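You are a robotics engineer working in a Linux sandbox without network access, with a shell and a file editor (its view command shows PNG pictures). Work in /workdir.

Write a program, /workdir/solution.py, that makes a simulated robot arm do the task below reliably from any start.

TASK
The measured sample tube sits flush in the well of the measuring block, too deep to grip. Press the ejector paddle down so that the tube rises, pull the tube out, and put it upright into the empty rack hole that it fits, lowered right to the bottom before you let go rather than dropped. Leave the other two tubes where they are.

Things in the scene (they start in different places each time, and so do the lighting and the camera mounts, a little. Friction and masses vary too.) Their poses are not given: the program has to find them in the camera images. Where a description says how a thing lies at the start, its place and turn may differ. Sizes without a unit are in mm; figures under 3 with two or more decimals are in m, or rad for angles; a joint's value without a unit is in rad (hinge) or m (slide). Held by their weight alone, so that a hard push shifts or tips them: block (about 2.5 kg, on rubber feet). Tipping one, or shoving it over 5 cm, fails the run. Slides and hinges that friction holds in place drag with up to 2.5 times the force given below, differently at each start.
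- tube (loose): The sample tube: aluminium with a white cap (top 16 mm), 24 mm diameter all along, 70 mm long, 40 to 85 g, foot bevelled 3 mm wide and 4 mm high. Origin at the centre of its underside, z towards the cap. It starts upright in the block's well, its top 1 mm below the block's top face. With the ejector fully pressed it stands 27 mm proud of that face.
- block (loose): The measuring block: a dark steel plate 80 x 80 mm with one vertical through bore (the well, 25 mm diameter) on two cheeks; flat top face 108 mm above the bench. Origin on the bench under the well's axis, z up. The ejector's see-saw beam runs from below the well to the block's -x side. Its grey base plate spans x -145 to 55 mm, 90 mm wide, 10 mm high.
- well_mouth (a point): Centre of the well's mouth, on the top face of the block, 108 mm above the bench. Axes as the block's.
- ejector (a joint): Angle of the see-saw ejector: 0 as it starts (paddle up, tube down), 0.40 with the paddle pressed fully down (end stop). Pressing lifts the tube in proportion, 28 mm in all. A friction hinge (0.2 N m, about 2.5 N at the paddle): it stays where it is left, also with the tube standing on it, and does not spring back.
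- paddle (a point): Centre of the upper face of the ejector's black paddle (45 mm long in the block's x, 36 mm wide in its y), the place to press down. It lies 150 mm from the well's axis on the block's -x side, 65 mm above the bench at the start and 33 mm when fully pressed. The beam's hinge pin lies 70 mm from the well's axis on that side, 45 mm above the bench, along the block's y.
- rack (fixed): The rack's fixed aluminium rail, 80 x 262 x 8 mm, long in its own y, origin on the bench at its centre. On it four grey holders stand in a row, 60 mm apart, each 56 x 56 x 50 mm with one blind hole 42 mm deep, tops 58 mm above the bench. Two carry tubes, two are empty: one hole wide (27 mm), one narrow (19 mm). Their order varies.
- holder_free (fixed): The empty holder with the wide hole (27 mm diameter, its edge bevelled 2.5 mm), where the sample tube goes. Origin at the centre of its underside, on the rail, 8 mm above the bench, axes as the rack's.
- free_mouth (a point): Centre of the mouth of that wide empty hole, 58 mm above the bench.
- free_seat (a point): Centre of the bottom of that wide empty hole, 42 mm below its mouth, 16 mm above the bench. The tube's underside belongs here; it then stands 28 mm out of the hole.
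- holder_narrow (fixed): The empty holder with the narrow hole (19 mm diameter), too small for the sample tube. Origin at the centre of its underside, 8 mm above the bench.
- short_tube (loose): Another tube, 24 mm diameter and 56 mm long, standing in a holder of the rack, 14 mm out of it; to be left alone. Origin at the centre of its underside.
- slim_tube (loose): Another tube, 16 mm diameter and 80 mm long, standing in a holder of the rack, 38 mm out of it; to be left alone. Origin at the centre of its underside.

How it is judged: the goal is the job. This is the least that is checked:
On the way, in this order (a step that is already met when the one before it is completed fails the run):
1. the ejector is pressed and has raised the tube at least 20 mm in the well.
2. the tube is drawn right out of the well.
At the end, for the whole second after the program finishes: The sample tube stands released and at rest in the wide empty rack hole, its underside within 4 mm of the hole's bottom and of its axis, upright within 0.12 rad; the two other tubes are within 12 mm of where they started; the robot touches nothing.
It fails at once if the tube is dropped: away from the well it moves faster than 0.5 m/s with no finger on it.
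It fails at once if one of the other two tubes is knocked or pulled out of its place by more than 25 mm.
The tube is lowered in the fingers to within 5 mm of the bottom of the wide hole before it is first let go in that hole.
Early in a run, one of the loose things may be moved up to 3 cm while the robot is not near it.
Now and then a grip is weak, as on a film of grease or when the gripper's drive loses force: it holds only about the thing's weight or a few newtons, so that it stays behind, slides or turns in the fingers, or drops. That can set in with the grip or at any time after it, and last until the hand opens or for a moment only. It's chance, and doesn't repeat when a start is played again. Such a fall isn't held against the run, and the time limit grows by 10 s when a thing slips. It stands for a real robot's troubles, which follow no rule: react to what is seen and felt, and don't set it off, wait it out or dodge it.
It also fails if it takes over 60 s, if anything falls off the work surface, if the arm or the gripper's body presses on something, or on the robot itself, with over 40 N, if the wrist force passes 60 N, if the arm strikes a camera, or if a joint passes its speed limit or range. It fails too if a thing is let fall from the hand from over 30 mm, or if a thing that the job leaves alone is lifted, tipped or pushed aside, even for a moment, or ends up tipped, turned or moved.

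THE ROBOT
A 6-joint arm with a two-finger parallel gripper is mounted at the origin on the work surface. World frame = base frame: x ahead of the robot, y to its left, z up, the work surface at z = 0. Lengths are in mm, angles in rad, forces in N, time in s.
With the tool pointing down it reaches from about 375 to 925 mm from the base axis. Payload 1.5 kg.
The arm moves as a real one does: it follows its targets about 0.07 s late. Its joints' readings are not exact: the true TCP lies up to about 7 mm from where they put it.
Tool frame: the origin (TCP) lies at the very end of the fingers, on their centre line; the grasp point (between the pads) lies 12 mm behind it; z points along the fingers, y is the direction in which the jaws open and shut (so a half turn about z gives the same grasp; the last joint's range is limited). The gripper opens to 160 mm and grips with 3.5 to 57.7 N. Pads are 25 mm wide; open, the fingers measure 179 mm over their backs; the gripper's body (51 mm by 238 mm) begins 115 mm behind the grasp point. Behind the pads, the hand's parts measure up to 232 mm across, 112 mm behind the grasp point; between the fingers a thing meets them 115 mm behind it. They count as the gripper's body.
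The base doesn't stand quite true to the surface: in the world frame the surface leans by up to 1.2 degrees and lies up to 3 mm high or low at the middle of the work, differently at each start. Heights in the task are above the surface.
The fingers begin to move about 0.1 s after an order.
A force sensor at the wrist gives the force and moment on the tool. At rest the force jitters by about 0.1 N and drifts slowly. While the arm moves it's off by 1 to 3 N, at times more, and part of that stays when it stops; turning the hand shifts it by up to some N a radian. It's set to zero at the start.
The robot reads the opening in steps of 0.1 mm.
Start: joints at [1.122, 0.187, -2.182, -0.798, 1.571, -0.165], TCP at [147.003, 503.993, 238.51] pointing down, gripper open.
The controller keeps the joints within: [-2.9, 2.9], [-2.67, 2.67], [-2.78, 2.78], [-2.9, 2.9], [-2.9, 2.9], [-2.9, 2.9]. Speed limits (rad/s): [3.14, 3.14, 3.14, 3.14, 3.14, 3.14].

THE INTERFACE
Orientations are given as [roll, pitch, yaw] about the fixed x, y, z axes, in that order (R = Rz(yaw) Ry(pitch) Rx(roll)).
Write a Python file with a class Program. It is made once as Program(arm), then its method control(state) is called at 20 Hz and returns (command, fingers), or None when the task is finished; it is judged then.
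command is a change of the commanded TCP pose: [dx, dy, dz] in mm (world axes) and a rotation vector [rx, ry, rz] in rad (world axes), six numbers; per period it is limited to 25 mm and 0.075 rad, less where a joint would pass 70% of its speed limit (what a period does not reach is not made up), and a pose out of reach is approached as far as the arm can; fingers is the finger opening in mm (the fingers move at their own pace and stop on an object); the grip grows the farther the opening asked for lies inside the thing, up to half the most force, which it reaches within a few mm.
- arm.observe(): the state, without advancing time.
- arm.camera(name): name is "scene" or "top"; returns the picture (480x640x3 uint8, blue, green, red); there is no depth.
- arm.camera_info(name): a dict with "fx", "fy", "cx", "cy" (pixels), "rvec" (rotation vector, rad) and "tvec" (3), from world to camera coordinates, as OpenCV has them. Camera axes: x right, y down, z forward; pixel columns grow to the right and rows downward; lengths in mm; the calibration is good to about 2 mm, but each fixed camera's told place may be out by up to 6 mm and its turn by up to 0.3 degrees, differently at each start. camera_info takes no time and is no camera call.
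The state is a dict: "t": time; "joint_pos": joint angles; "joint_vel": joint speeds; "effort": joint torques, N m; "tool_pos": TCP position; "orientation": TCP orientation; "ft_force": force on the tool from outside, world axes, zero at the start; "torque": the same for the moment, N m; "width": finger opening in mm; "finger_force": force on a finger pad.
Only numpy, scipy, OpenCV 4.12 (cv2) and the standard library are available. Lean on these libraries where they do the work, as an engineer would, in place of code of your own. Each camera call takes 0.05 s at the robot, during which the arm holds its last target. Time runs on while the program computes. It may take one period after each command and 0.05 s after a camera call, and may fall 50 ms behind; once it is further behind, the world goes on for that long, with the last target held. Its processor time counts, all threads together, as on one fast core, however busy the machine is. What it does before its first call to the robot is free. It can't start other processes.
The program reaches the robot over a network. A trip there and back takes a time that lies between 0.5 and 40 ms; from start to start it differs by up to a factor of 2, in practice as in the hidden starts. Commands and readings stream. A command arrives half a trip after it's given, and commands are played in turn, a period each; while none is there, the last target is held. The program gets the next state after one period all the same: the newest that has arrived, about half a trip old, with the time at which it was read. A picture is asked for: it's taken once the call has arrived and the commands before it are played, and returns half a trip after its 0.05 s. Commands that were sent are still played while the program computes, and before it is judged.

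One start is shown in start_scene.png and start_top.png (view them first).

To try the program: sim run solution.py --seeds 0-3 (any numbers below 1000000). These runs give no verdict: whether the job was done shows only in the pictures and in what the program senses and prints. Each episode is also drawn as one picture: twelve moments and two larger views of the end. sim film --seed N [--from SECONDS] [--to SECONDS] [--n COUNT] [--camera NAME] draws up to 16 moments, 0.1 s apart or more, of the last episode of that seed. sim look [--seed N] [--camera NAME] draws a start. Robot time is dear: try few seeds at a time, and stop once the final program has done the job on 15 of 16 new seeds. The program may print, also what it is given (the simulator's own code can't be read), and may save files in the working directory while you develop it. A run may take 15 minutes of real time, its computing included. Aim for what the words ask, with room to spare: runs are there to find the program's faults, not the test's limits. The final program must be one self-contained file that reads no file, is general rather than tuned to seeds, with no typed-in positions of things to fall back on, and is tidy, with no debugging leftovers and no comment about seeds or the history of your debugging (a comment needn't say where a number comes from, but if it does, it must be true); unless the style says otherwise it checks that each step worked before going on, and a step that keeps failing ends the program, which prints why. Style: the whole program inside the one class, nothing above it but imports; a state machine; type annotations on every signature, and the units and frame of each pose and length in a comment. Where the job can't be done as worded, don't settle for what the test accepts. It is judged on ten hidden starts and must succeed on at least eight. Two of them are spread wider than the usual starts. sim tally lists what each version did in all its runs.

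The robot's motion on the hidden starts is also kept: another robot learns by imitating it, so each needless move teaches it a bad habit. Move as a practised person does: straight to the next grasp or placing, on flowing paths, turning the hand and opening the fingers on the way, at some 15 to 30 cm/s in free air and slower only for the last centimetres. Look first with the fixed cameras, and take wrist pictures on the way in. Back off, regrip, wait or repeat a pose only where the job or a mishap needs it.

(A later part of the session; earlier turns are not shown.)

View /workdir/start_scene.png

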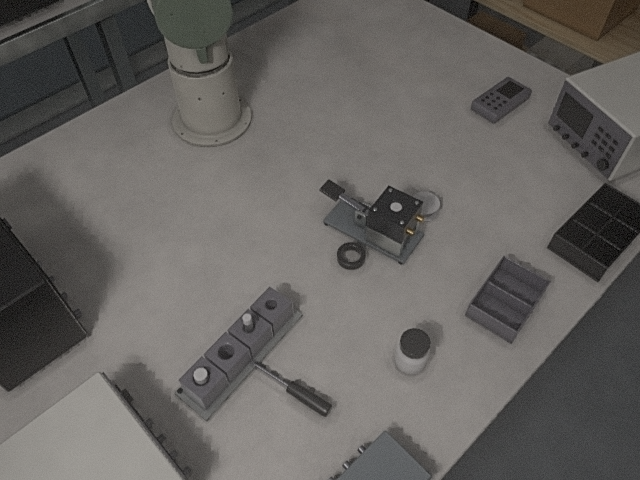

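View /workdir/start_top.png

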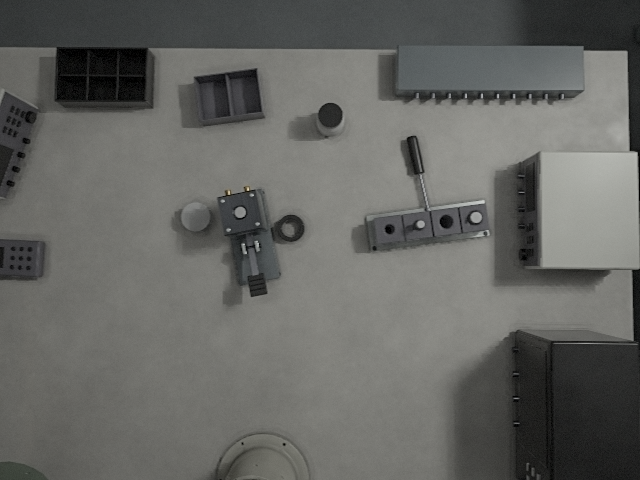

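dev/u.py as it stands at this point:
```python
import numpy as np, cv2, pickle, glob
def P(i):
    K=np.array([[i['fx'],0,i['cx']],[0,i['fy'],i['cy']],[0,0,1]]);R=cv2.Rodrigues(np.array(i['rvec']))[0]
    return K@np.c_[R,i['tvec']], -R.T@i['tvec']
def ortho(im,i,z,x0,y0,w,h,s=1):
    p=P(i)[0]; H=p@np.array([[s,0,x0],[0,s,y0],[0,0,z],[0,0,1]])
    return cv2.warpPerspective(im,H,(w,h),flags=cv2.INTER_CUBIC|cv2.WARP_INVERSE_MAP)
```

```bash
cd /workdir; cat > dev/ex.py <<'E'
import numpy as np, cv2, pickle, time
from scipy.spatial.transform import Rotation as Ro
class Program:
    def __init__(s, arm):
        s.arm=arm; s.log=[]; s.pics=[]; s.g=s.run(); s.st=arm.observe()
        s.p=np.array([147.003, 503.993, 238.51]); s.R=Ro.from_euler('xyz',[np.pi,0,1.287]); s.w=160
        s.shot('start')
    def shot(s,n):
        s.pics.append((n,s.arm.observe(),s.arm.camera('top'),s.arm.camera('scene')))
    def go(s,p,yaw,w,T,hold=8,fz=None):
        p0=s.p.copy();r=(Ro.from_euler('xyz',[np.pi,0,yaw])*s.R.inv()).as_rotvec();s.R=Ro.from_rotvec(r)*s.R
        n=int(T*20);u=np.linspace(0,1,n+1);u=u*u*(3-2*u)
        for d in np.diff(u):
            if fz and s.st['ft_force'][2]>fz: break
            s.p=s.p+d*(p-p0); yield np.r_[d*(p-p0),d*r],w
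        for _ in range(hold): yield np.zeros(6),w
    def run(s):
        A=np.array
        yield from s.go(A([413,200,110.]),1.287,0,2); s.shot('overpad')
        yield from s.go(A([413,200,20.]),1.287,0,4,fz=15); s.shot('pressed')
        yield from s.go(A([413,200,170.]),1.287,50,1,0)
        yield from s.go(A([553,160,170.]),1.287,50,1); s.shot('overwell')
        yield from s.go(A([553,160,119.]),1.287,50,1,fz=10); s.shot('atwell')
        yield from s.go(s.p,1.287,18,.5,12); s.shot('grip')
        yield from s.go(s.p+A([0,0,70]),1.287,18,1.5); s.shot('lift')
        yield from s.go(A([495,-329,135.]),1.287,18,2.5); s.shot('overhole')
        yield from s.go(A([495,-329,65.]),1.287,18,3,fz=8); s.shot('in')
        pickle.dump((s.log,s.pics,{n:s.arm.camera_info(n) for n in('top','scene')}),open('/workdir/dev/ex.pkl','wb'))
    def control(s,st):
        s.st=st; o=next(s.g,None); s.log.append((st,s.p.copy(),o)); return o
E
sim run dev/ex.py --seeds 0; cd dev; python3 -c "
from u import *
np.set_printoptions(precision=2,suppress=True,linewidth=200)
log,pics,I=pickle.load(open('ex.pkl','rb'))
for st,p,o in log[::2]: print('%.2f'%st['t'],p,st['tool_pos']-p,st['orientation'],st['ft_force'],st['torque'],st['width'],'%.1f'%st['finger_force'])
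cv2.imwrite('a.png',np.vstack([np.hstack([p[k] for p in pics[j:j+3]]) for j in (1,5) for k in (2,3)]))
"; ls ../pics
```

View /workdir/dev/a.png

```text
seed 0: ran (21.02 s)
  peaks (forces smoothed over 0.04 s; joint_speed as a share of its limit): {'wrist_N': 51.61, 'joint_speed': 0.28}
seed 0 drawn, picture: /workdir/pics/film_3_0.png
1 run
0.11 [147.49 503.43 238.27] [-3.03 -4.67 -4.53] [-3.14  0.01  1.29] [-0.1   0.12  0.01] [-0. -0.  0.] 160.016 0.0
0.21 [151.27 499.12 236.45] [-6.75 -0.33 -2.59] [-3.14  0.01  1.29] [-1.01  0.46 -0.22] [0.   0.06 0.  ] 160.016 0.0
0.31 [158.43 490.93 232.99] [-9.9   6.79  1.58] [-3.14  0.01  1.29] [-0.94  1.    0.99] [0.05 0.04 0.  ] 147.41199999999998 0.0
0.41 [168.59 479.32 228.08] [-12.66  11.79   4.33] [-3.14  0.    1.29] [-1.48  0.44  0.78] [ 0.03  0.04 -0.  ] 128.095 0.0
0.51 [181.34 464.75 221.92] [-15.13  15.37   6.09] [-3.14  0.    1.29] [-1.13  1.13 -0.04] [0.02 0.05 0.  ] 107.819 0.0
0.61 [196.29 447.67 214.7 ] [-17.41  18.34   7.54] [-3.14  0.    1.29] [-1.62  0.85  0.3 ] [0.01 0.04 0.01] 87.54299999999999 0.0
0.71 [213.03 428.54 206.61] [-19.49  20.72   8.68] [-3.14  0.    1.29] [-2.1  -0.19  0.64] [0.02 0.04 0.  ] 67.267 0.0
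0.81 [231.17 407.81 197.85] [-21.09  22.64   9.77] [-3.14  0.    1.29] [-1.92 -0.12 -0.58] [-0.01  0.03 -0.01] 46.991 0.0
0.91 [250.3  385.94 188.6 ] [-22.06  24.35  11.14] [ 3.14 -0.    1.29] [-0.5  -0.47 -1.12] [0.01 0.03 0.01] 26.715 0.0
1.01 [270.03 363.39 179.07] [-22.78  25.25  11.65] [ 3.14 -0.    1.29] [ 0.6   0.82 -0.64] [0.01 0.02 0.  ] 6.8500000000000005 0.0
1.11 [289.97 340.61 169.44] [-22.96  25.61  11.84] [ 3.14 -0.    1.29] [ 0.06  0.82 -0.23] [-0.01  0.02  0.  ] 0.8220000000000001 0.0
1.21 [309.7  318.05 159.91] [-22.65  25.45  11.8 ] [ 3.14 -0.    1.29] [ 1.16  1.7  -0.69] [-0.01  0.01  0.01] 0.41100000000000003 0.0
1.31 [328.84 296.19 150.66] [-21.83  24.74  11.49] [ 3.14 -0.    1.29] [-2.37  0.71 -0.86] [-0.02  0.02 -0.  ] 0.41100000000000003 0.0
1.41 [346.97 275.46 141.9 ] [-20.63  23.42  10.86] [ 3.14 -0.    1.29] [-0.34  1.38 -0.97] [-0.03  0.   -0.  ] 0.41100000000000003 0.0
1.51 [363.72 256.32 133.81] [-18.87  21.58  10.02] [ 3.14 -0.    1.29] [ 1.11  0.56 -0.82] [-0.02 -0.01 -0.  ] 0.41100000000000003 0.0
1.61 [378.66 239.24 126.59] [-16.77  19.18   8.87] [3.14 0.   1.28] [0.17 1.69 0.83] [-0.04 -0.01  0.  ] 0.41100000000000003 0.0
1.71 [391.41 224.67 120.43] [-14.93  15.88   7.17] [-3.14  0.    1.28] [ 0.77  0.12 -0.53] [-0.05  0.    0.01] 0.41100000000000003 0.0
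1.81 [401.57 213.06 115.52] [-12.15  12.36   5.51] [-3.14  0.    1.28] [-0.14  0.35 -1.08] [-0.05 -0.03 -0.  ] 0.41100000000000003 0.0
1.91 [408.74 204.87 112.06] [-8.58  8.43  3.81] [-3.14  0.    1.28] [ 0.81 -0.87 -0.13] [-0.06 -0.03 -0.  ] 0.41100000000000003 0.0
2.01 [412.51 200.56 110.24] [-4.55  4.2   2.01] [-3.14  0.    1.28] [ 0.81 -0.79 -0.29] [-0.05 -0.03  0.  ] 0.41100000000000003 0.0
2.11 [413. 200. 110.] [-0.72  0.17  0.24] [-3.14  0.    1.28] [ 0.23 -0.34 -0.38] [-0.06 -0.04 -0.  ] 0.41100000000000003 0.0
2.21 [413. 200. 110.] [-0.01 -0.33 -0.05] [-3.14  0.    1.29] [-0.91  0.31 -0.33] [ 0.    0.02 -0.  ] 0.41100000000000003 0.0
2.31 [413. 200. 110.] [ 0.17 -0.35  0.03] [3.14 0.   1.29] [-0.17  0.23 -0.33] [-0.02 -0.01 -0.  ] 0.41100000000000003 0.0
2.41 [413. 200. 110.] [ 0.09 -0.16  0.06] [3.14 0.   1.29] [-0.04  0.2  -0.52] [-0.  0. -0.] 0.41100000000000003 0.0
2.51 [413.   200.   109.96] [ 0.   -0.04  0.1 ] [3.14 0.   1.29] [-0.54  0.21 -0.57] [-0.01  0.02  0.  ] 0.41100000000000003 0.0
2.72 [413.   200.   109.63] [0.09 0.03 0.5 ] [ 3.14 -0.    1.29] [-0.2   0.52 -0.53] [-0.01  0.01  0.  ] 0.41100000000000003 0.0
2.82 [413.   200.   108.99] [0.38 0.1  1.26] [ 3.14 -0.    1.29] [ 0.06  0.08 -0.26] [-0.    0.01  0.01] 0.41100000000000003 0.0
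2.92 [413.   200.   108.05] [0.49 0.16 1.57] [ 3.14 -0.    1.29] [ 0.1   0.19 -0.34] [-0.01  0.01 -0.01] 0.41100000000000003 0.0
3.02 [413.   200.   106.84] [0.72 0.18 1.85] [ 3.14 -0.    1.29] [-0.33 -0.52  0.28] [-0.02  0.01  0.  ] 0.41100000000000003 0.0
3.12 [413.   200.   105.36] [0.56 0.15 1.96] [ 3.14 -0.    1.29] [ 0.37  0.01 -0.39] [-0. -0. -0.] 0.41100000000000003 0.0
3.22 [413.   200.   103.64] [0.26 0.1  2.04] [ 3.14 -0.    1.29] [-0.07 -0.38  0.22] [-0.01  0.01  0.  ] 0.41100000000000003 0.0
3.32 [413.   200.   101.69] [0.2  0.08 2.25] [ 3.14 -0.    1.29] [ 0.18 -0.6  -0.12] [-0.01  0.01  0.  ] 0.41100000000000003 0.0
3.42 [413.   200.    99.54] [0.14 0.03 2.43] [ 3.14 -0.    1.29] [-0.54 -0.01  0.17] [-0.02  0.01  0.01] 0.41100000000000003 0.0
3.52 [413.   200.    97.18] [0.09 0.06 2.61] [ 3.14 -0.    1.29] [-0.13  0.42 -0.33] [-0.    0.02 -0.  ] 0.41100000000000003 0.0
3.62 [413.   200.    94.65] [0.08 0.02 2.82] [ 3.14 -0.    1.29] [-0.44 -0.   -0.59] [-0.01  0.02 -0.  ] 0.41100000000000003 0.0
3.72 [413.   200.    91.96] [0.06 0.05 2.97] [-3.14 -0.    1.29] [-0.37  0.07 -0.2 ] [-0.    0.01 -0.  ] 0.41100000000000003 0.0
3.82 [413.   200.    89.13] [0.09 0.05 3.15] [ 3.14 -0.    1.29] [ 0.55  0.12 -0.05] [-0.01  0.01  0.01] 0.41100000000000003 0.0
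3.92 [413.   200.    86.17] [0.08 0.05 3.29] [ 3.14 -0.    1.29] [ 0.04  0.17 -0.64] [-0.01  0.01 -0.  ] 0.41100000000000003 0.0
4.02 [413.   200.    83.09] [0.09 0.05 3.42] [ 3.14 -0.    1.29] [-0.54  0.71  0.21] [-0.    0.01 -0.01] 0.41100000000000003 0.0
4.12 [413.   200.    79.93] [0.11 0.07 3.53] [ 3.14 -0.    1.29] [ 0.2  -0.43  0.06] [-0.01  0.01  0.  ] 0.41100000000000003 0.0
4.22 [413.   200.    76.69] [0.12 0.06 3.63] [ 3.14 -0.    1.29] [ 0.3  -0.22  0.43] [-0.01 -0.01 -0.01] 0.41100000000000003 0.0
4.32 [413.   200.    73.39] [0.08 0.06 3.67] [ 3.14 -0.    1.29] [ 0.07  0.24 -0.18] [-0.01  0.01  0.  ] 0.41100000000000003 0.0
4.42 [413.   200.    70.05] [0.12 0.06 3.73] [ 3.14 -0.    1.29] [-0.61  0.42 -0.11] [-0.01  0.01 -0.01] 0.41100000000000003 0.0
4.52 [413.   200.    66.69] [0.16 0.2  3.95] [ 3.14 -0.    1.29] [-3.87 -0.84  7.2 ] [-0.18  1.09  0.02] 0.41100000000000003 3.1
4.62 [413.   200.    63.31] [-0.59  0.45  3.82] [-3.14 -0.    1.29] [-5.19 -0.65  6.69] [-0.04  1.3   0.02] 0.41100000000000003 3.1
4.72 [413.   200.    59.95] [-0.8   0.62  3.75] [-3.14 -0.    1.29] [-5.31 -0.1   6.84] [0.04 1.3  0.02] 0.41100000000000003 3.1
4.82 [413.   200.    56.61] [-1.02  0.77  3.6 ] [-3.14 -0.    1.29] [-5.65  0.19  6.34] [0.09 1.44 0.03] 0.41100000000000003 3.1
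4.92 [413.   200.    53.31] [-1.24  0.89  3.4 ] [-3.14 -0.    1.29] [-5.31  0.69  6.55] [0.17 1.42 0.03] 0.41100000000000003 3.1
5.02 [413.   200.    50.07] [-1.31  0.95  3.38] [-3.14 -0.    1.29] [-6.24  0.29  7.53] [0.17 1.53 0.02] 0.41100000000000003 3.9
5.12 [413.   200.    46.91] [-1.38  0.98  3.33] [-3.14 -0.    1.29] [-6.43  0.95  7.19] [0.23 1.38 0.01] 0.41100000000000003 3.9
5.22 [413.   200.    43.83] [-1.32  0.99  3.34] [-3.14 -0.    1.29] [-4.75  0.47  7.6 ] [0.27 1.2  0.01] 0.41100000000000003 3.9
5.32 [413.   200.    40.87] [-1.15  0.95  3.26] [-3.14 -0.    1.29] [-4.49  0.91  6.49] [0.24 1.09 0.01] 0.41100000000000003 3.9
5.42 [413.   200.    38.04] [-0.83  0.92  3.22] [-3.14 -0.    1.29] [-4.71  1.    7.35] [0.16 1.03 0.01] 0.41100000000000003 4.7
5.52 [413.   200.    38.04] [-0.47  1.09  2.26] [ 3.14 -0.    1.29] [-24.16  -4.69  44.95] [-1.18  5.49 -0.08] 0.41100000000000003 24.2
5.62 [413.   200.    38.04] [-0.47  1.1   2.16] [ 3.14 -0.    1.29] [-24.39  -4.62  45.22] [-1.28  5.63 -0.09] 0.41100000000000003 24.3
5.72 [413.   200.    38.04] [-0.45  1.1   2.18] [ 3.14 -0.    1.29] [-24.3   -4.58  44.88] [-1.28  5.63 -0.09] 0.41100000000000003 24.4
5.82 [413.   200.    38.04] [-0.46  1.13  2.19] [ 3.14 -0.    1.29] [-24.07  -4.64  45.24] [-1.29  5.64 -0.09] 0.41100000000000003 24.4
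6.03 [413.   200.    41.73] [-0.51  1.1  -1.55] [ 3.14 -0.    1.29] [-23.9   -4.6   44.45] [-1.26  5.55 -0.09] 0.41100000000000003 24.0
6.12 [413.   200.    51.76] [ -2.59   1.59 -11.13] [-3.14 -0.    1.29] [-19.57  -0.19  26.69] [-0.22  4.52 -0.05] 4.6579999999999995 15.2
6.22 [413.   200.    66.54] [ -3.04  -0.68 -19.94] [-3.13  0.    1.29] [ 0.11 -1.05 -1.89] [ 0.04 -0.1  -0.  ] 22.331 0.0
6.33 [413.   200.    84.49] [ -2.13   0.4  -22.91] [-3.14  0.    1.29] [-2.2   0.66  0.2 ] [0.12 0.09 0.01] 42.196 0.0
6.42 [413.   200.   104.02] [ -1.85   0.02 -24.39] [-3.14  0.    1.29] [-1.48  0.43 -1.49] [0.05 0.01 0.  ] 49.046 0.0
6.53 [413.   200.   123.55] [ -1.8   -0.36 -24.13] [-3.14  0.    1.29] [-0.79 -1.9  -0.48] [-0.06 -0.04 -0.  ] 49.867999999999995 0.0
6.62 [413.  200.  141.5] [ -1.62  -0.23 -21.85] [-3.14  0.    1.29] [-0.55 -0.37  0.26] [-0.05 -0.   -0.  ] 50.005 0.0
6.72 [413.   200.   156.28] [ -1.53  -0.03 -17.81] [-3.14  0.    1.29] [ 0.67 -0.27  1.03] [-0.02  0.    0.  ] 50.005 0.0
6.83 [413.   200.   166.31] [ -1.32   0.05 -12.02] [ 3.14 -0.    1.29] [ 0.8  -0.26  0.64] [-0.    0.02 -0.  ] 50.005 0.0
6.92 [413. 200. 170.] [-1.04  0.16 -4.41] [ 3.14 -0.    1.29] [-1.07  0.52  1.51] [-0.    0.02 -0.  ] 50.005 0.0
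7.03 [416.92 198.88 170.  ] [-4.6   1.36  0.7 ] [ 3.14 -0.    1.29] [-0.23 -0.13  0.86] [-0.02  0.02  0.01] 50.005 0.0
7.12 [427.56 195.84 170.  ] [-13.91   3.64  -0.6 ] [-3.14  0.    1.29] [-2.05  0.53  0.32] [0.01 0.14 0.  ] 50.005 0.0
7.22 [443.24 191.36 170.  ] [-19.76   5.3   -1.4 ] [-3.14  0.    1.29] [-0.97  0.63 -0.35] [-0.    0.09 -0.  ] 50.005 0.0
7.33 [462.28 185.92 170.  ] [-22.33   6.42  -1.03] [-3.14  0.    1.29] [0.55 0.71 0.17] [-0.01  0.04 -0.  ] 50.005 0.0
7.42 [483. 180. 170.] [-24.4    6.86  -1.35] [-3.14  0.    1.29] [-1.58  0.99  0.29] [0.   0.04 0.01] 50.005 0.0
7.53 [503.72 174.08 170.  ] [-24.53   6.74  -1.67] [-3.14  0.    1.29] [-0.    0.89 -0.3 ] [-0.01  0.01  0.  ] 50.005 0.0
7.62 [522.76 168.64 170.  ] [-22.64   6.06  -1.96] [-3.14  0.    1.29] [-0.64  0.23 -1.36] [-0.01 -0.02 -0.  ] 50.005 0.0
7.72 [538.44 164.16 170.  ] [-18.82   4.83  -2.24] [-3.14  0.    1.29] [-0.68  0.81 -0.92] [-0.02 -0.04 -0.  ] 50.005 0.0
7.83 [549.08 161.12 170.  ] [-13.08   3.09  -2.54] [-3.14  0.    1.29] [ 0.91  0.68 -0.65] [-0.03 -0.06  0.01] 50.005 0.0
7.92 [553. 160. 170.] [-5.42  0.72 -2.75] [-3.14  0.    1.29] [0.65 1.1  0.79] [-0.04 -0.09 -0.  ] 50.005 0.0
8.03 [553. 160. 170.] [-0.37 -0.67 -2.24] [-3.14  0.    1.29] [ 0.85 -0.28 -0.45] [-0.04 -0.08  0.  ] 50.005 0.0
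8.12 [553. 160. 170.] [-0.59 -0.27 -1.79] [-3.14  0.    1.29] [-0.51  0.64 -0.33] [ 0.04  0.02 -0.  ] 50.005 0.0
8.22 [553. 160. 170.] [-0.15 -0.38 -0.71] [-3.14  0.    1.29] [-0.1   0.28  0.58] [ 0.   -0.01  0.  ] 50.005 0.0
8.32 [553. 160. 170.] [-0.15 -0.49 -0.37] [-3.14  0.    1.29] [-0.15 -0.71  0.1 ] [-0.03  0.01 -0.  ] 50.005 0.0
8.53 [553.   160.   168.57] [-0.15 -0.23  1.26] [-3.14  0.    1.29] [-0.25  0.26  0.07] [-0.    0.01 -0.01] 50.005 0.0
8.63 [553.  160.  164.7] [ 0.19 -0.05  5.06] [ 3.14 -0.    1.29] [-0.22 -0.61 -0.13] [-0.02  0.03 -0.  ] 50.005 0.0
8.73 [553.   160.   158.98] [0.83 0.13 7.86] [ 3.14 -0.    1.29] [0.79 0.19 1.08] [-0.01 -0.01  0.01] 50.005 0.0
8.83 [553.   160.   152.05] [0.13 0.06 8.26] [ 3.14 -0.    1.29] [-0.4   0.24 -0.58] [-0.01  0.02  0.  ] 50.005 0.0
8.93 [553.  160.  144.5] [-0.09 -0.    8.39] [-3.14  0.    1.29] [-1.49  0.05  0.38] [-0.01  0.01 -0.  ] 50.005 0.0
9.03 [553.   160.   136.95] [-0.12 -0.    8.19] [-3.14  0.    1.29] [-0.22 -0.76  1.5 ] [-0.01  0.01  0.01] 50.005 0.0
9.13 [553.   160.   130.02] [-0.16 -0.01  7.41] [-3.14  0.    1.29] [ 0.21 -0.25  0.48] [-0.01  0.   -0.  ] 50.005 0.0
9.23 [553.  160.  124.3] [-0.2  -0.02  6.01] [-3.14  0.    1.29] [-0.3   0.22 -0.49] [-0.02  0.01 -0.01] 50.005 0.0
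9.33 [553.   160.   120.43] [-0.21 -0.06  3.98] [-3.14  0.    1.29] [ 0.41  0.06 -0.63] [-0.01  0.01  0.  ] 50.005 0.0
9.43 [553. 160. 119.] [-0.25 -0.07  1.26] [-3.14  0.    1.29] [-0.06  0.22  0.04] [-0.01  0.01  0.01] 50.005 0.0
9.53 [553. 160. 119.] [-0.28 -0.03 -0.47] [-3.14  0.    1.29] [ 0.22 -0.12 -0.84] [-0.01  0.    0.01] 50.005 0.0
9.63 [553. 160. 119.] [0.26 0.06 0.02] [ 3.14 -0.    1.29] [0.5  0.03 0.33] [-0.01 -0.02  0.  ] 50.005 0.0
9.73 [553. 160. 119.] [-0.04 -0.02 -0.28] [-3.14  0.    1.29] [-0.3  -0.1  -0.49] [-0.02  0.02 -0.  ] 50.005 0.0
9.83 [553. 160. 119.] [ 0.18 -0.01 -0.03] [ 3.14 -0.    1.29] [-0.11 -0.3   0.15] [-0.02  0.    0.  ] 50.005 0.0
10.04 [553. 160. 119.] [0.19 0.01 0.09] [ 3.14 -0.    1.29] [-0.33 -0.12  0.06] [-0.02  0.02  0.  ] 50.005 0.0
10.14 [553. 160. 119.] [0.16 0.02 0.1 ] [ 3.14 -0.    1.29] [-0.29  0.01  0.02] [-0.02  0.02  0.01] 45.621 0.0
10.24 [553. 160. 119.] [0.12 0.   0.08] [ 3.14 -0.    1.29] [-0.1  -0.17  0.26] [-0.02  0.02 -0.  ] 27.948 0.0
10.34 [553. 160. 119.] [-0.94  0.72 -0.35] [-3.14 -0.    1.29] [-4.64  0.34  3.42] [ 0.09  1.21 -0.01] 23.016 28.8
10.44 [553. 160. 119.] [-0.96  0.66 -0.32] [-3.14 -0.    1.29] [-4.22  0.62  3.34] [ 0.06  1.04 -0.01] 23.016 28.8
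10.54 [553. 160. 119.] [-0.97  0.69 -0.32] [-3.14 -0.    1.29] [-4.09  0.48  3.22] [ 0.07  1.09 -0.01] 23.016 28.8
10.64 [553. 160. 119.] [-0.98  0.66 -0.35] [-3.14 -0.    1.29] [-4.48  0.25  3.26] [ 0.1   1.12 -0.  ] 23.016 28.8
10.74 [553. 160. 119.] [-0.96  0.68 -0.32] [-3.14 -0.    1.29] [-4.37  0.31  3.51] [ 0.11  1.13 -0.01] 23.016 28.8
10.84 [553. 160. 119.] [-0.96  0.7  -0.32] [-3.14 -0.    1.29] [-4.26  0.51  3.42] [0.1  1.13 0.  ] 23.016 28.8
10.94 [553. 160. 119.] [-0.98  0.66 -0.35] [-3.14 -0.    1.29] [-4.24  0.37  3.48] [ 0.1   1.12 -0.01] 23.016 28.8
11.04 [553. 160. 119.] [-0.97  0.68 -0.35] [-3.14 -0.    1.29] [-4.47  0.54  3.45] [ 0.1   1.12 -0.  ] 23.016 28.8
11.25 [553.   160.   119.89] [-0.97  0.69 -1.22] [-3.14 -0.    1.29] [-4.24  0.43  3.27] [ 0.1   1.1  -0.01] 23.016 28.8
11.35 [553.  160.  122.4] [-1.13  0.54 -3.47] [-3.14 -0.    1.29] [-1.66  0.79 -0.41] [ 0.19  0.38 -0.  ] 23.016 28.8
11.45 [553.   160.   126.28] [-1.26  0.29 -5.36] [-3.14  0.    1.29] [-0.58  0.53 -1.98] [ 0.2  0.1 -0. ] 22.879 28.8
11.55 [553.   160.   131.28] [-1.08  0.33 -6.39] [-3.14  0.    1.29] [-1.2   0.95 -1.32] [ 0.21  0.29 -0.  ] 23.016 28.8
11.65 [553.   160.   137.15] [-0.9   0.31 -7.09] [-3.14  0.    1.29] [-1.29  0.82 -0.38] [0.2  0.41 0.  ] 23.016 28.8
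11.75 [553.   160.   143.64] [-0.72  0.31 -7.55] [-3.14  0.    1.29] [-1.36 -0.26 -1.03] [ 0.19  0.45 -0.  ] 23.016 28.8
11.85 [553.   160.   150.51] [-0.49  0.31 -7.78] [-3.14  0.    1.29] [-2.14  0.12 -0.72] [ 0.19  0.47 -0.01] 23.016 28.8
11.95 [553.   160.   157.49] [-0.29  0.27 -7.78] [-3.14  0.    1.29] [-0.31  0.18 -1.64] [ 0.18  0.45 -0.  ] 23.016 28.8
12.05 [553.   160.   164.36] [-0.11  0.22 -7.51] [ 3.14 -0.    1.29] [-1.47  0.9  -1.94] [ 0.16  0.38 -0.01] 23.016 28.8
12.15 [553.   160.   170.85] [ 0.87 -0.28 -6.42] [3.14 0.   1.29] [ 1.07 -0.42 -0.64] [-0.03 -0.03 -0.  ] 22.879 28.8
12.25 [553.   160.   176.72] [ 0.59 -0.09 -5.92] [3.14 0.   1.29] [-0.08  1.03 -0.69] [0.02 0.03 0.  ] 22.879 28.8
12.35 [553.   160.   181.72] [ 0.17 -0.02 -5.34] [3.14 0.   1.29] [ 0.3   0.75 -0.97] [ 0.02  0.02 -0.  ] 22.879 28.8
12.45 [553.  160.  185.6] [ 0.15 -0.08 -4.16] [3.14 0.   1.29] [-0.87  0.21 -0.1 ] [-0.01 -0.   -0.  ] 22.879 28.8
12.55 [553.   160.   188.11] [ 0.12 -0.02 -2.69] [3.14 0.   1.29] [-0.11  0.6  -0.09] [-0.01  0.01  0.  ] 22.879 28.8
12.65 [553. 160. 189.] [ 0.13 -0.02 -0.9 ] [ 3.14 -0.    1.29] [ 0.05  0.29 -0.33] [-0.01  0.    0.  ] 22.879 28.8
12.75 [553. 160. 189.] [ 0.11 -0.02  0.14] [ 3.14 -0.    1.29] [-0.28  0.06 -0.28] [-0.01 -0.01 -0.01] 22.879 28.8
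12.85 [553. 160. 189.] [-0.2  -0.07 -0.15] [-3.14  0.    1.29] [-0.33  0.08 -0.92] [-0.01  0.01 -0.  ] 22.879 28.8
12.95 [553. 160. 189.] [-0.01 -0.06  0.04] [3.14 0.   1.29] [-0.03  0.07 -0.56] [ 0.   -0.01 -0.  ] 22.879 28.8
13.05 [553. 160. 189.] [-0.17 -0.06 -0.13] [-3.14  0.    1.29] [ 0.01 -0.02 -0.77] [-0.01  0.01 -0.  ] 22.879 28.8
13.26 [552.73 157.72 188.75] [0.17 2.22 0.19] [-3.14  0.    1.29] [ 0.11  0.17 -0.67] [-0.  0. -0.] 22.879 28.8
13.36 [551.95 151.11 188.02] [1.16 7.64 0.88] [-3.14 -0.    1.29] [ 0.45  1.03 -0.79] [ 0.08 -0.01 -0.  ] 22.879 28.8
13.46 [550.69 140.57 186.85] [ 1.86 12.24  1.43] [ 3.14 -0.    1.29] [-0.07  1.43  0.43] [ 0.07 -0.   -0.  ] 22.879 28.8
13.56 [549.02 126.45 185.3 ] [ 1.94 16.04  1.67] [-3.14 -0.    1.29] [-0.44  0.84 -0.93] [ 0.04  0.   -0.  ] 22.879 28.8
13.66 [546.97 109.14 183.38] [ 2.33 19.44  2.14] [-3.14 -0.    1.29] [-0.23  0.37 -0.63] [ 0.04  0.01 -0.01] 22.879 28.8
13.76 [544.58  89.02 181.16] [ 2.76 22.44  2.63] [ 3.14 -0.    1.29] [ 0.01  0.33 -0.35] [ 0.03 -0.   -0.  ] 22.879 28.8
13.86 [541.9   66.46 178.67] [ 3.11 25.19  3.  ] [ 3.14 -0.    1.29] [-1.15  0.74 -0.69] [ 0.04 -0.   -0.01] 22.879 28.8
13.96 [538.98  41.83 175.95] [ 3.47 27.55  3.43] [ 3.14 -0.    1.29] [-2.36 -0.04  1.11] [ 0.03  0.01 -0.  ] 22.879 28.8
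14.06 [535.86  15.51 173.04] [ 3.66 29.5   3.66] [ 3.14 -0.    1.29] [-0.08  2.14  0.1 ] [ 0.02  0.01 -0.  ] 22.879 28.8
14.16 [532.58 -12.13 169.99] [ 3.86 30.99  3.94] [ 3.14 -0.    1.29] [-0.19  2.01 -0.52] [ 0.02 -0.01 -0.  ] 22.879 28.8
14.26 [529.19 -40.7  166.84] [ 4.24 32.01  4.82] [ 3.14 -0.    1.29] [ 0.22 -0.37 -1.76] [ 0.03  0.   -0.  ] 22.879 28.8
14.36 [525.74 -69.84 163.62] [ 4.39 32.58  5.09] [ 3.14 -0.    1.29] [-0.27 -0.26 -0.81] [ 0.01  0.01 -0.  ] 22.879 28.8
14.46 [522.26 -99.16 160.38] [ 4.36 32.78  5.12] [ 3.14 -0.    1.29] [-0.07 -0.04 -1.07] [-0.    0.01  0.  ] 22.879 28.8
14.56 [ 518.81 -128.3   157.16] [ 4.15 32.52  5.  ] [3.14 0.   1.29] [ 1.01 -0.11 -0.4 ] [-0.03 -0.03  0.  ] 22.879 28.8
14.66 [ 515.42 -156.87  154.01] [ 3.04 32.26  4.14] [ 3.14 -0.    1.29] [-1.43 -0.16 -1.05] [ 0.01  0.02 -0.  ] 22.879 28.8
14.76 [ 512.14 -184.51  150.96] [ 2.98 31.14  4.07] [3.14 0.   1.29] [-0.4   0.15  0.12] [-0.01 -0.01 -0.  ] 22.879 28.8
14.86 [ 509.02 -210.83  148.05] [ 2.76 29.53  3.9 ] [3.14 0.   1.28] [-1.38 -0.76 -2.09] [-0.03  0.    0.  ] 22.879 28.8
14.96 [ 506.1  -235.46  145.33] [ 2.52 27.56  3.63] [3.14 0.   1.28] [-0.97 -0.55  0.23] [-0.02  0.02 -0.  ] 22.879 28.8
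15.06 [ 503.42 -258.02  142.84] [ 2.61 24.89  3.69] [3.14 0.   1.28] [-0.54  0.26  0.54] [-0.04 -0.   -0.  ] 22.879 28.8
15.16 [ 501.03 -278.14  140.62] [ 2.08 22.12  3.19] [3.14 0.   1.28] [-1.41  0.82 -1.05] [-0.04  0.01  0.  ] 22.879 28.8
15.26 [ 498.98 -295.45  138.7 ] [ 1.59 18.8   2.72] [3.14 0.   1.28] [-0.46 -0.37 -1.33] [-0.05  0.01 -0.  ] 22.879 28.8
15.36 [ 497.31 -309.57  137.15] [ 1.18 15.32  2.13] [3.14 0.   1.28] [ 0.34 -1.19 -1.46] [-0.06  0.02 -0.  ] 22.879 28.8
15.46 [ 496.05 -320.11  135.98] [ 0.91 11.6   1.44] [3.14 0.   1.29] [0.42 0.62 0.02] [-0.06  0.01 -0.  ] 22.879 28.8
15.56 [ 495.27 -326.72  135.25] [0.57 7.4  0.82] [3.14 0.   1.29] [-0.09 -1.48 -0.71] [-0.07 -0.01 -0.  ] 22.879 28.8
15.66 [ 495. -329.  135.] [0.13 2.79 0.21] [-3.14  0.    1.29] [ 1.02 -0.93 -1.38] [-0.06 -0.01 -0.01] 22.879 28.8
15.76 [ 495. -329.  135.] [-0.12  0.01 -0.09] [-3.14  0.    1.29] [ 0.5  -0.3  -0.64] [-0.05  0.   -0.  ] 22.879 28.8
15.86 [ 495. -329.  135.] [ 0.06  0.34 -0.1 ] [-3.14 -0.    1.29] [ 0.09  0.57 -0.7 ] [ 0.03 -0.02 -0.  ] 22.879 28.8
15.96 [ 495. -329.  135.] [-0.12  0.19 -0.17] [-3.14 -0.    1.29] [-0.18  0.28 -0.82] [-0.    0.01 -0.  ] 22.879 28.8
16.06 [ 495. -329.  135.] [-0.06  0.14 -0.09] [-3.14  0.    1.29] [ 0.15  0.05 -0.72] [-0.01  0.01  0.  ] 22.879 28.8
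16.27 [ 495.   -329.    134.77] [-0.09  0.18  0.1 ] [-3.14 -0.    1.29] [-0.15 -0.11 -0.57] [-0.01  0.01 -0.  ] 22.879 28.8
16.37 [ 495.   -329.    134.11] [-0.08  0.18  0.75] [-3.14 -0.    1.29] [-0.17  0.01 -0.52] [-0.01  0.01 -0.  ] 22.879 28.8
16.47 [ 495.   -329.    133.04] [-0.03  0.24  1.4 ] [-3.14 -0.    1.29] [-0.45  0.3  -0.5 ] [ 0.01 -0.01  0.  ] 22.879 28.8
16.57 [ 495.  -329.   131.6] [ 0.28 -0.13  2.01] [3.14 0.   1.29] [-0.01  0.39 -0.49] [-0.01  0.01 -0.  ] 22.879 28.8
16.67 [ 495.   -329.    129.81] [ 0.56 -0.38  2.54] [3.14 0.   1.29] [-0.1   0.38 -0.22] [-0.01 -0.01 -0.  ] 22.879 28.8
16.77 [ 495.   -329.    127.72] [ 0.37 -0.17  2.61] [3.14 0.   1.29] [-0.47  0.1  -0.62] [-0.  0.  0.] 22.879 28.8
16.87 [ 495.   -329.    125.35] [ 0.21 -0.04  2.71] [3.14 0.   1.29] [ 0.22  0.01 -0.56] [-0.01  0.    0.  ] 22.879 28.8
16.97 [ 495.   -329.    122.72] [0.17 0.   2.97] [3.14 0.   1.29] [-0.35 -0.47 -0.61] [-0.02  0.   -0.  ] 22.879 28.8
17.07 [ 495.   -329.    119.88] [0.16 0.   3.22] [3.14 0.   1.29] [ 0.02 -0.52 -0.46] [ 0.   -0.   -0.01] 22.879 28.8
17.17 [ 495.   -329.    116.85] [0.15 0.03 3.39] [3.14 0.   1.29] [-0.21  0.24 -0.03] [-0.01 -0.   -0.01] 22.879 28.8
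17.27 [ 495.   -329.    113.67] [0.11 0.07 3.55] [ 3.14 -0.    1.29] [-0.15 -0.06 -0.36] [-0.01  0.01  0.  ] 22.879 28.8
17.37 [ 495.   -329.    110.36] [0.11 0.06 3.67] [ 3.14 -0.    1.29] [-0.11 -0.11 -0.93] [-0.01 -0.   -0.  ] 22.879 28.8
17.47 [ 495.   -329.    106.96] [0.12 0.07 3.77] [-3.14 -0.    1.29] [ 0.11 -0.33 -0.92] [-0.02  0.    0.01] 22.879 28.8
17.57 [ 495.   -329.    103.49] [0.15 0.03 3.92] [3.14 0.   1.29] [-0.38  1.19 -1.85] [-0.01  0.    0.01] 22.879 28.8
17.67 [ 495. -329.  100.] [0.87 0.17 4.31] [ 3.14 -0.    1.29] [0.48 0.7  0.73] [ 0.09 -0.32 -0.  ] 22.879 28.8
17.77 [ 495.   -329.     96.51] [ 2.07 -0.07  5.22] [ 3.14 -0.    1.29] [2.22 0.6  0.6 ] [ 0.2  -0.77 -0.  ] 22.879 28.8
17.87 [ 495.   -329.     93.04] [2.02 0.43 4.79] [ 3.14 -0.    1.29] [4.42 1.04 0.37] [ 0.13 -1.23  0.  ] 22.879 28.7
17.97 [ 495.   -329.     89.64] [1.88 0.38 4.64] [ 3.14 -0.    1.29] [4.9 1.2 1.3] [ 0.16 -1.46  0.  ] 22.879 28.7
18.07 [ 495.   -329.     86.33] [1.85 0.39 4.53] [ 3.14 -0.    1.29] [5.34 1.58 1.33] [ 0.2  -1.59 -0.  ] 22.879 28.8
18.17 [ 495.   -329.     83.15] [1.85 0.4  4.36] [ 3.14 -0.    1.29] [5.42 0.94 0.52] [ 0.23 -1.58  0.01] 22.879 28.8
18.27 [ 495.   -329.     80.12] [1.85 0.39 4.16] [ 3.14 -0.    1.29] [5.19 0.82 0.56] [ 0.24 -1.55  0.01] 22.879 28.8
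18.37 [ 495.   -329.     77.28] [1.83 0.39 3.91] [ 3.14 -0.    1.29] [5.35 0.65 1.59] [ 0.25 -1.56  0.01] 22.879 28.8
18.47 [ 495.   -329.     74.65] [1.83 0.42 3.62] [ 3.14 -0.    1.29] [5.44 0.98 0.52] [ 0.26 -1.55  0.01] 22.879 28.8
18.57 [ 495.   -329.     72.28] [1.81 0.36 3.33] [ 3.14 -0.    1.29] [4.98 1.42 1.4 ] [ 0.28 -1.54 -0.  ] 22.879 28.8
18.67 [ 495.   -329.     70.19] [1.84 0.43 2.96] [ 3.14 -0.    1.29] [5.08 0.99 0.5 ] [ 0.29 -1.54  0.01] 22.879 28.8
18.77 [ 495.  -329.    68.4] [1.84 0.42 2.59] [ 3.14 -0.    1.29] [4.94 1.02 1.01] [ 0.3  -1.53  0.01] 22.879 28.8
18.87 [ 495.   -329.     66.96] [1.83 0.46 2.17] [ 3.14 -0.    1.29] [5.17 1.6  0.64] [ 0.3  -1.52  0.01] 22.879 28.8
18.97 [ 495.   -329.     65.89] [1.79 0.46 1.69] [ 3.14 -0.    1.29] [5.16 1.32 0.59] [ 0.3  -1.53 -0.  ] 22.879 28.8
19.07 [ 495.   -329.     65.23] [1.81 0.41 1.26] [ 3.14 -0.    1.29] [5.03 0.99 0.69] [ 0.3  -1.53  0.01] 22.879 28.8
19.17 [ 495. -329.   65.] [1.83 0.47 0.74] [ 3.14 -0.    1.29] [5.51 1.24 0.92] [ 0.31 -1.52  0.  ] 22.879 28.8
19.27 [ 495. -329.   65.] [1.81 0.45 0.43] [ 3.14 -0.    1.29] [5.22 1.33 0.78] [ 0.32 -1.53  0.  ] 22.879 28.8
19.37 [ 495. -329.   65.] [1.84 0.48 0.42] [ 3.14 -0.    1.29] [5.09 1.28 0.78] [ 0.32 -1.52  0.  ] 22.879 28.8
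19.47 [ 495. -329.   65.] [1.8  0.48 0.41] [ 3.14 -0.    1.29] [5.06 1.28 0.79] [ 0.32 -1.52  0.01] 22.879 28.8
19.57 [ 495. -329.   65.] [1.84 0.46 0.42] [ 3.14 -0.    1.29] [5.32 1.11 0.94] [ 0.32 -1.52 -0.  ] 22.879 28.8
film_3_0.png
look_1.png
look_10.png
look_11.png
look_12.png
look_13.png
look_14.png
look_2.png
look_3.png
look_4.png
look_5.png
look_6.png
look_7.png
look_8.png
look_9.png
```

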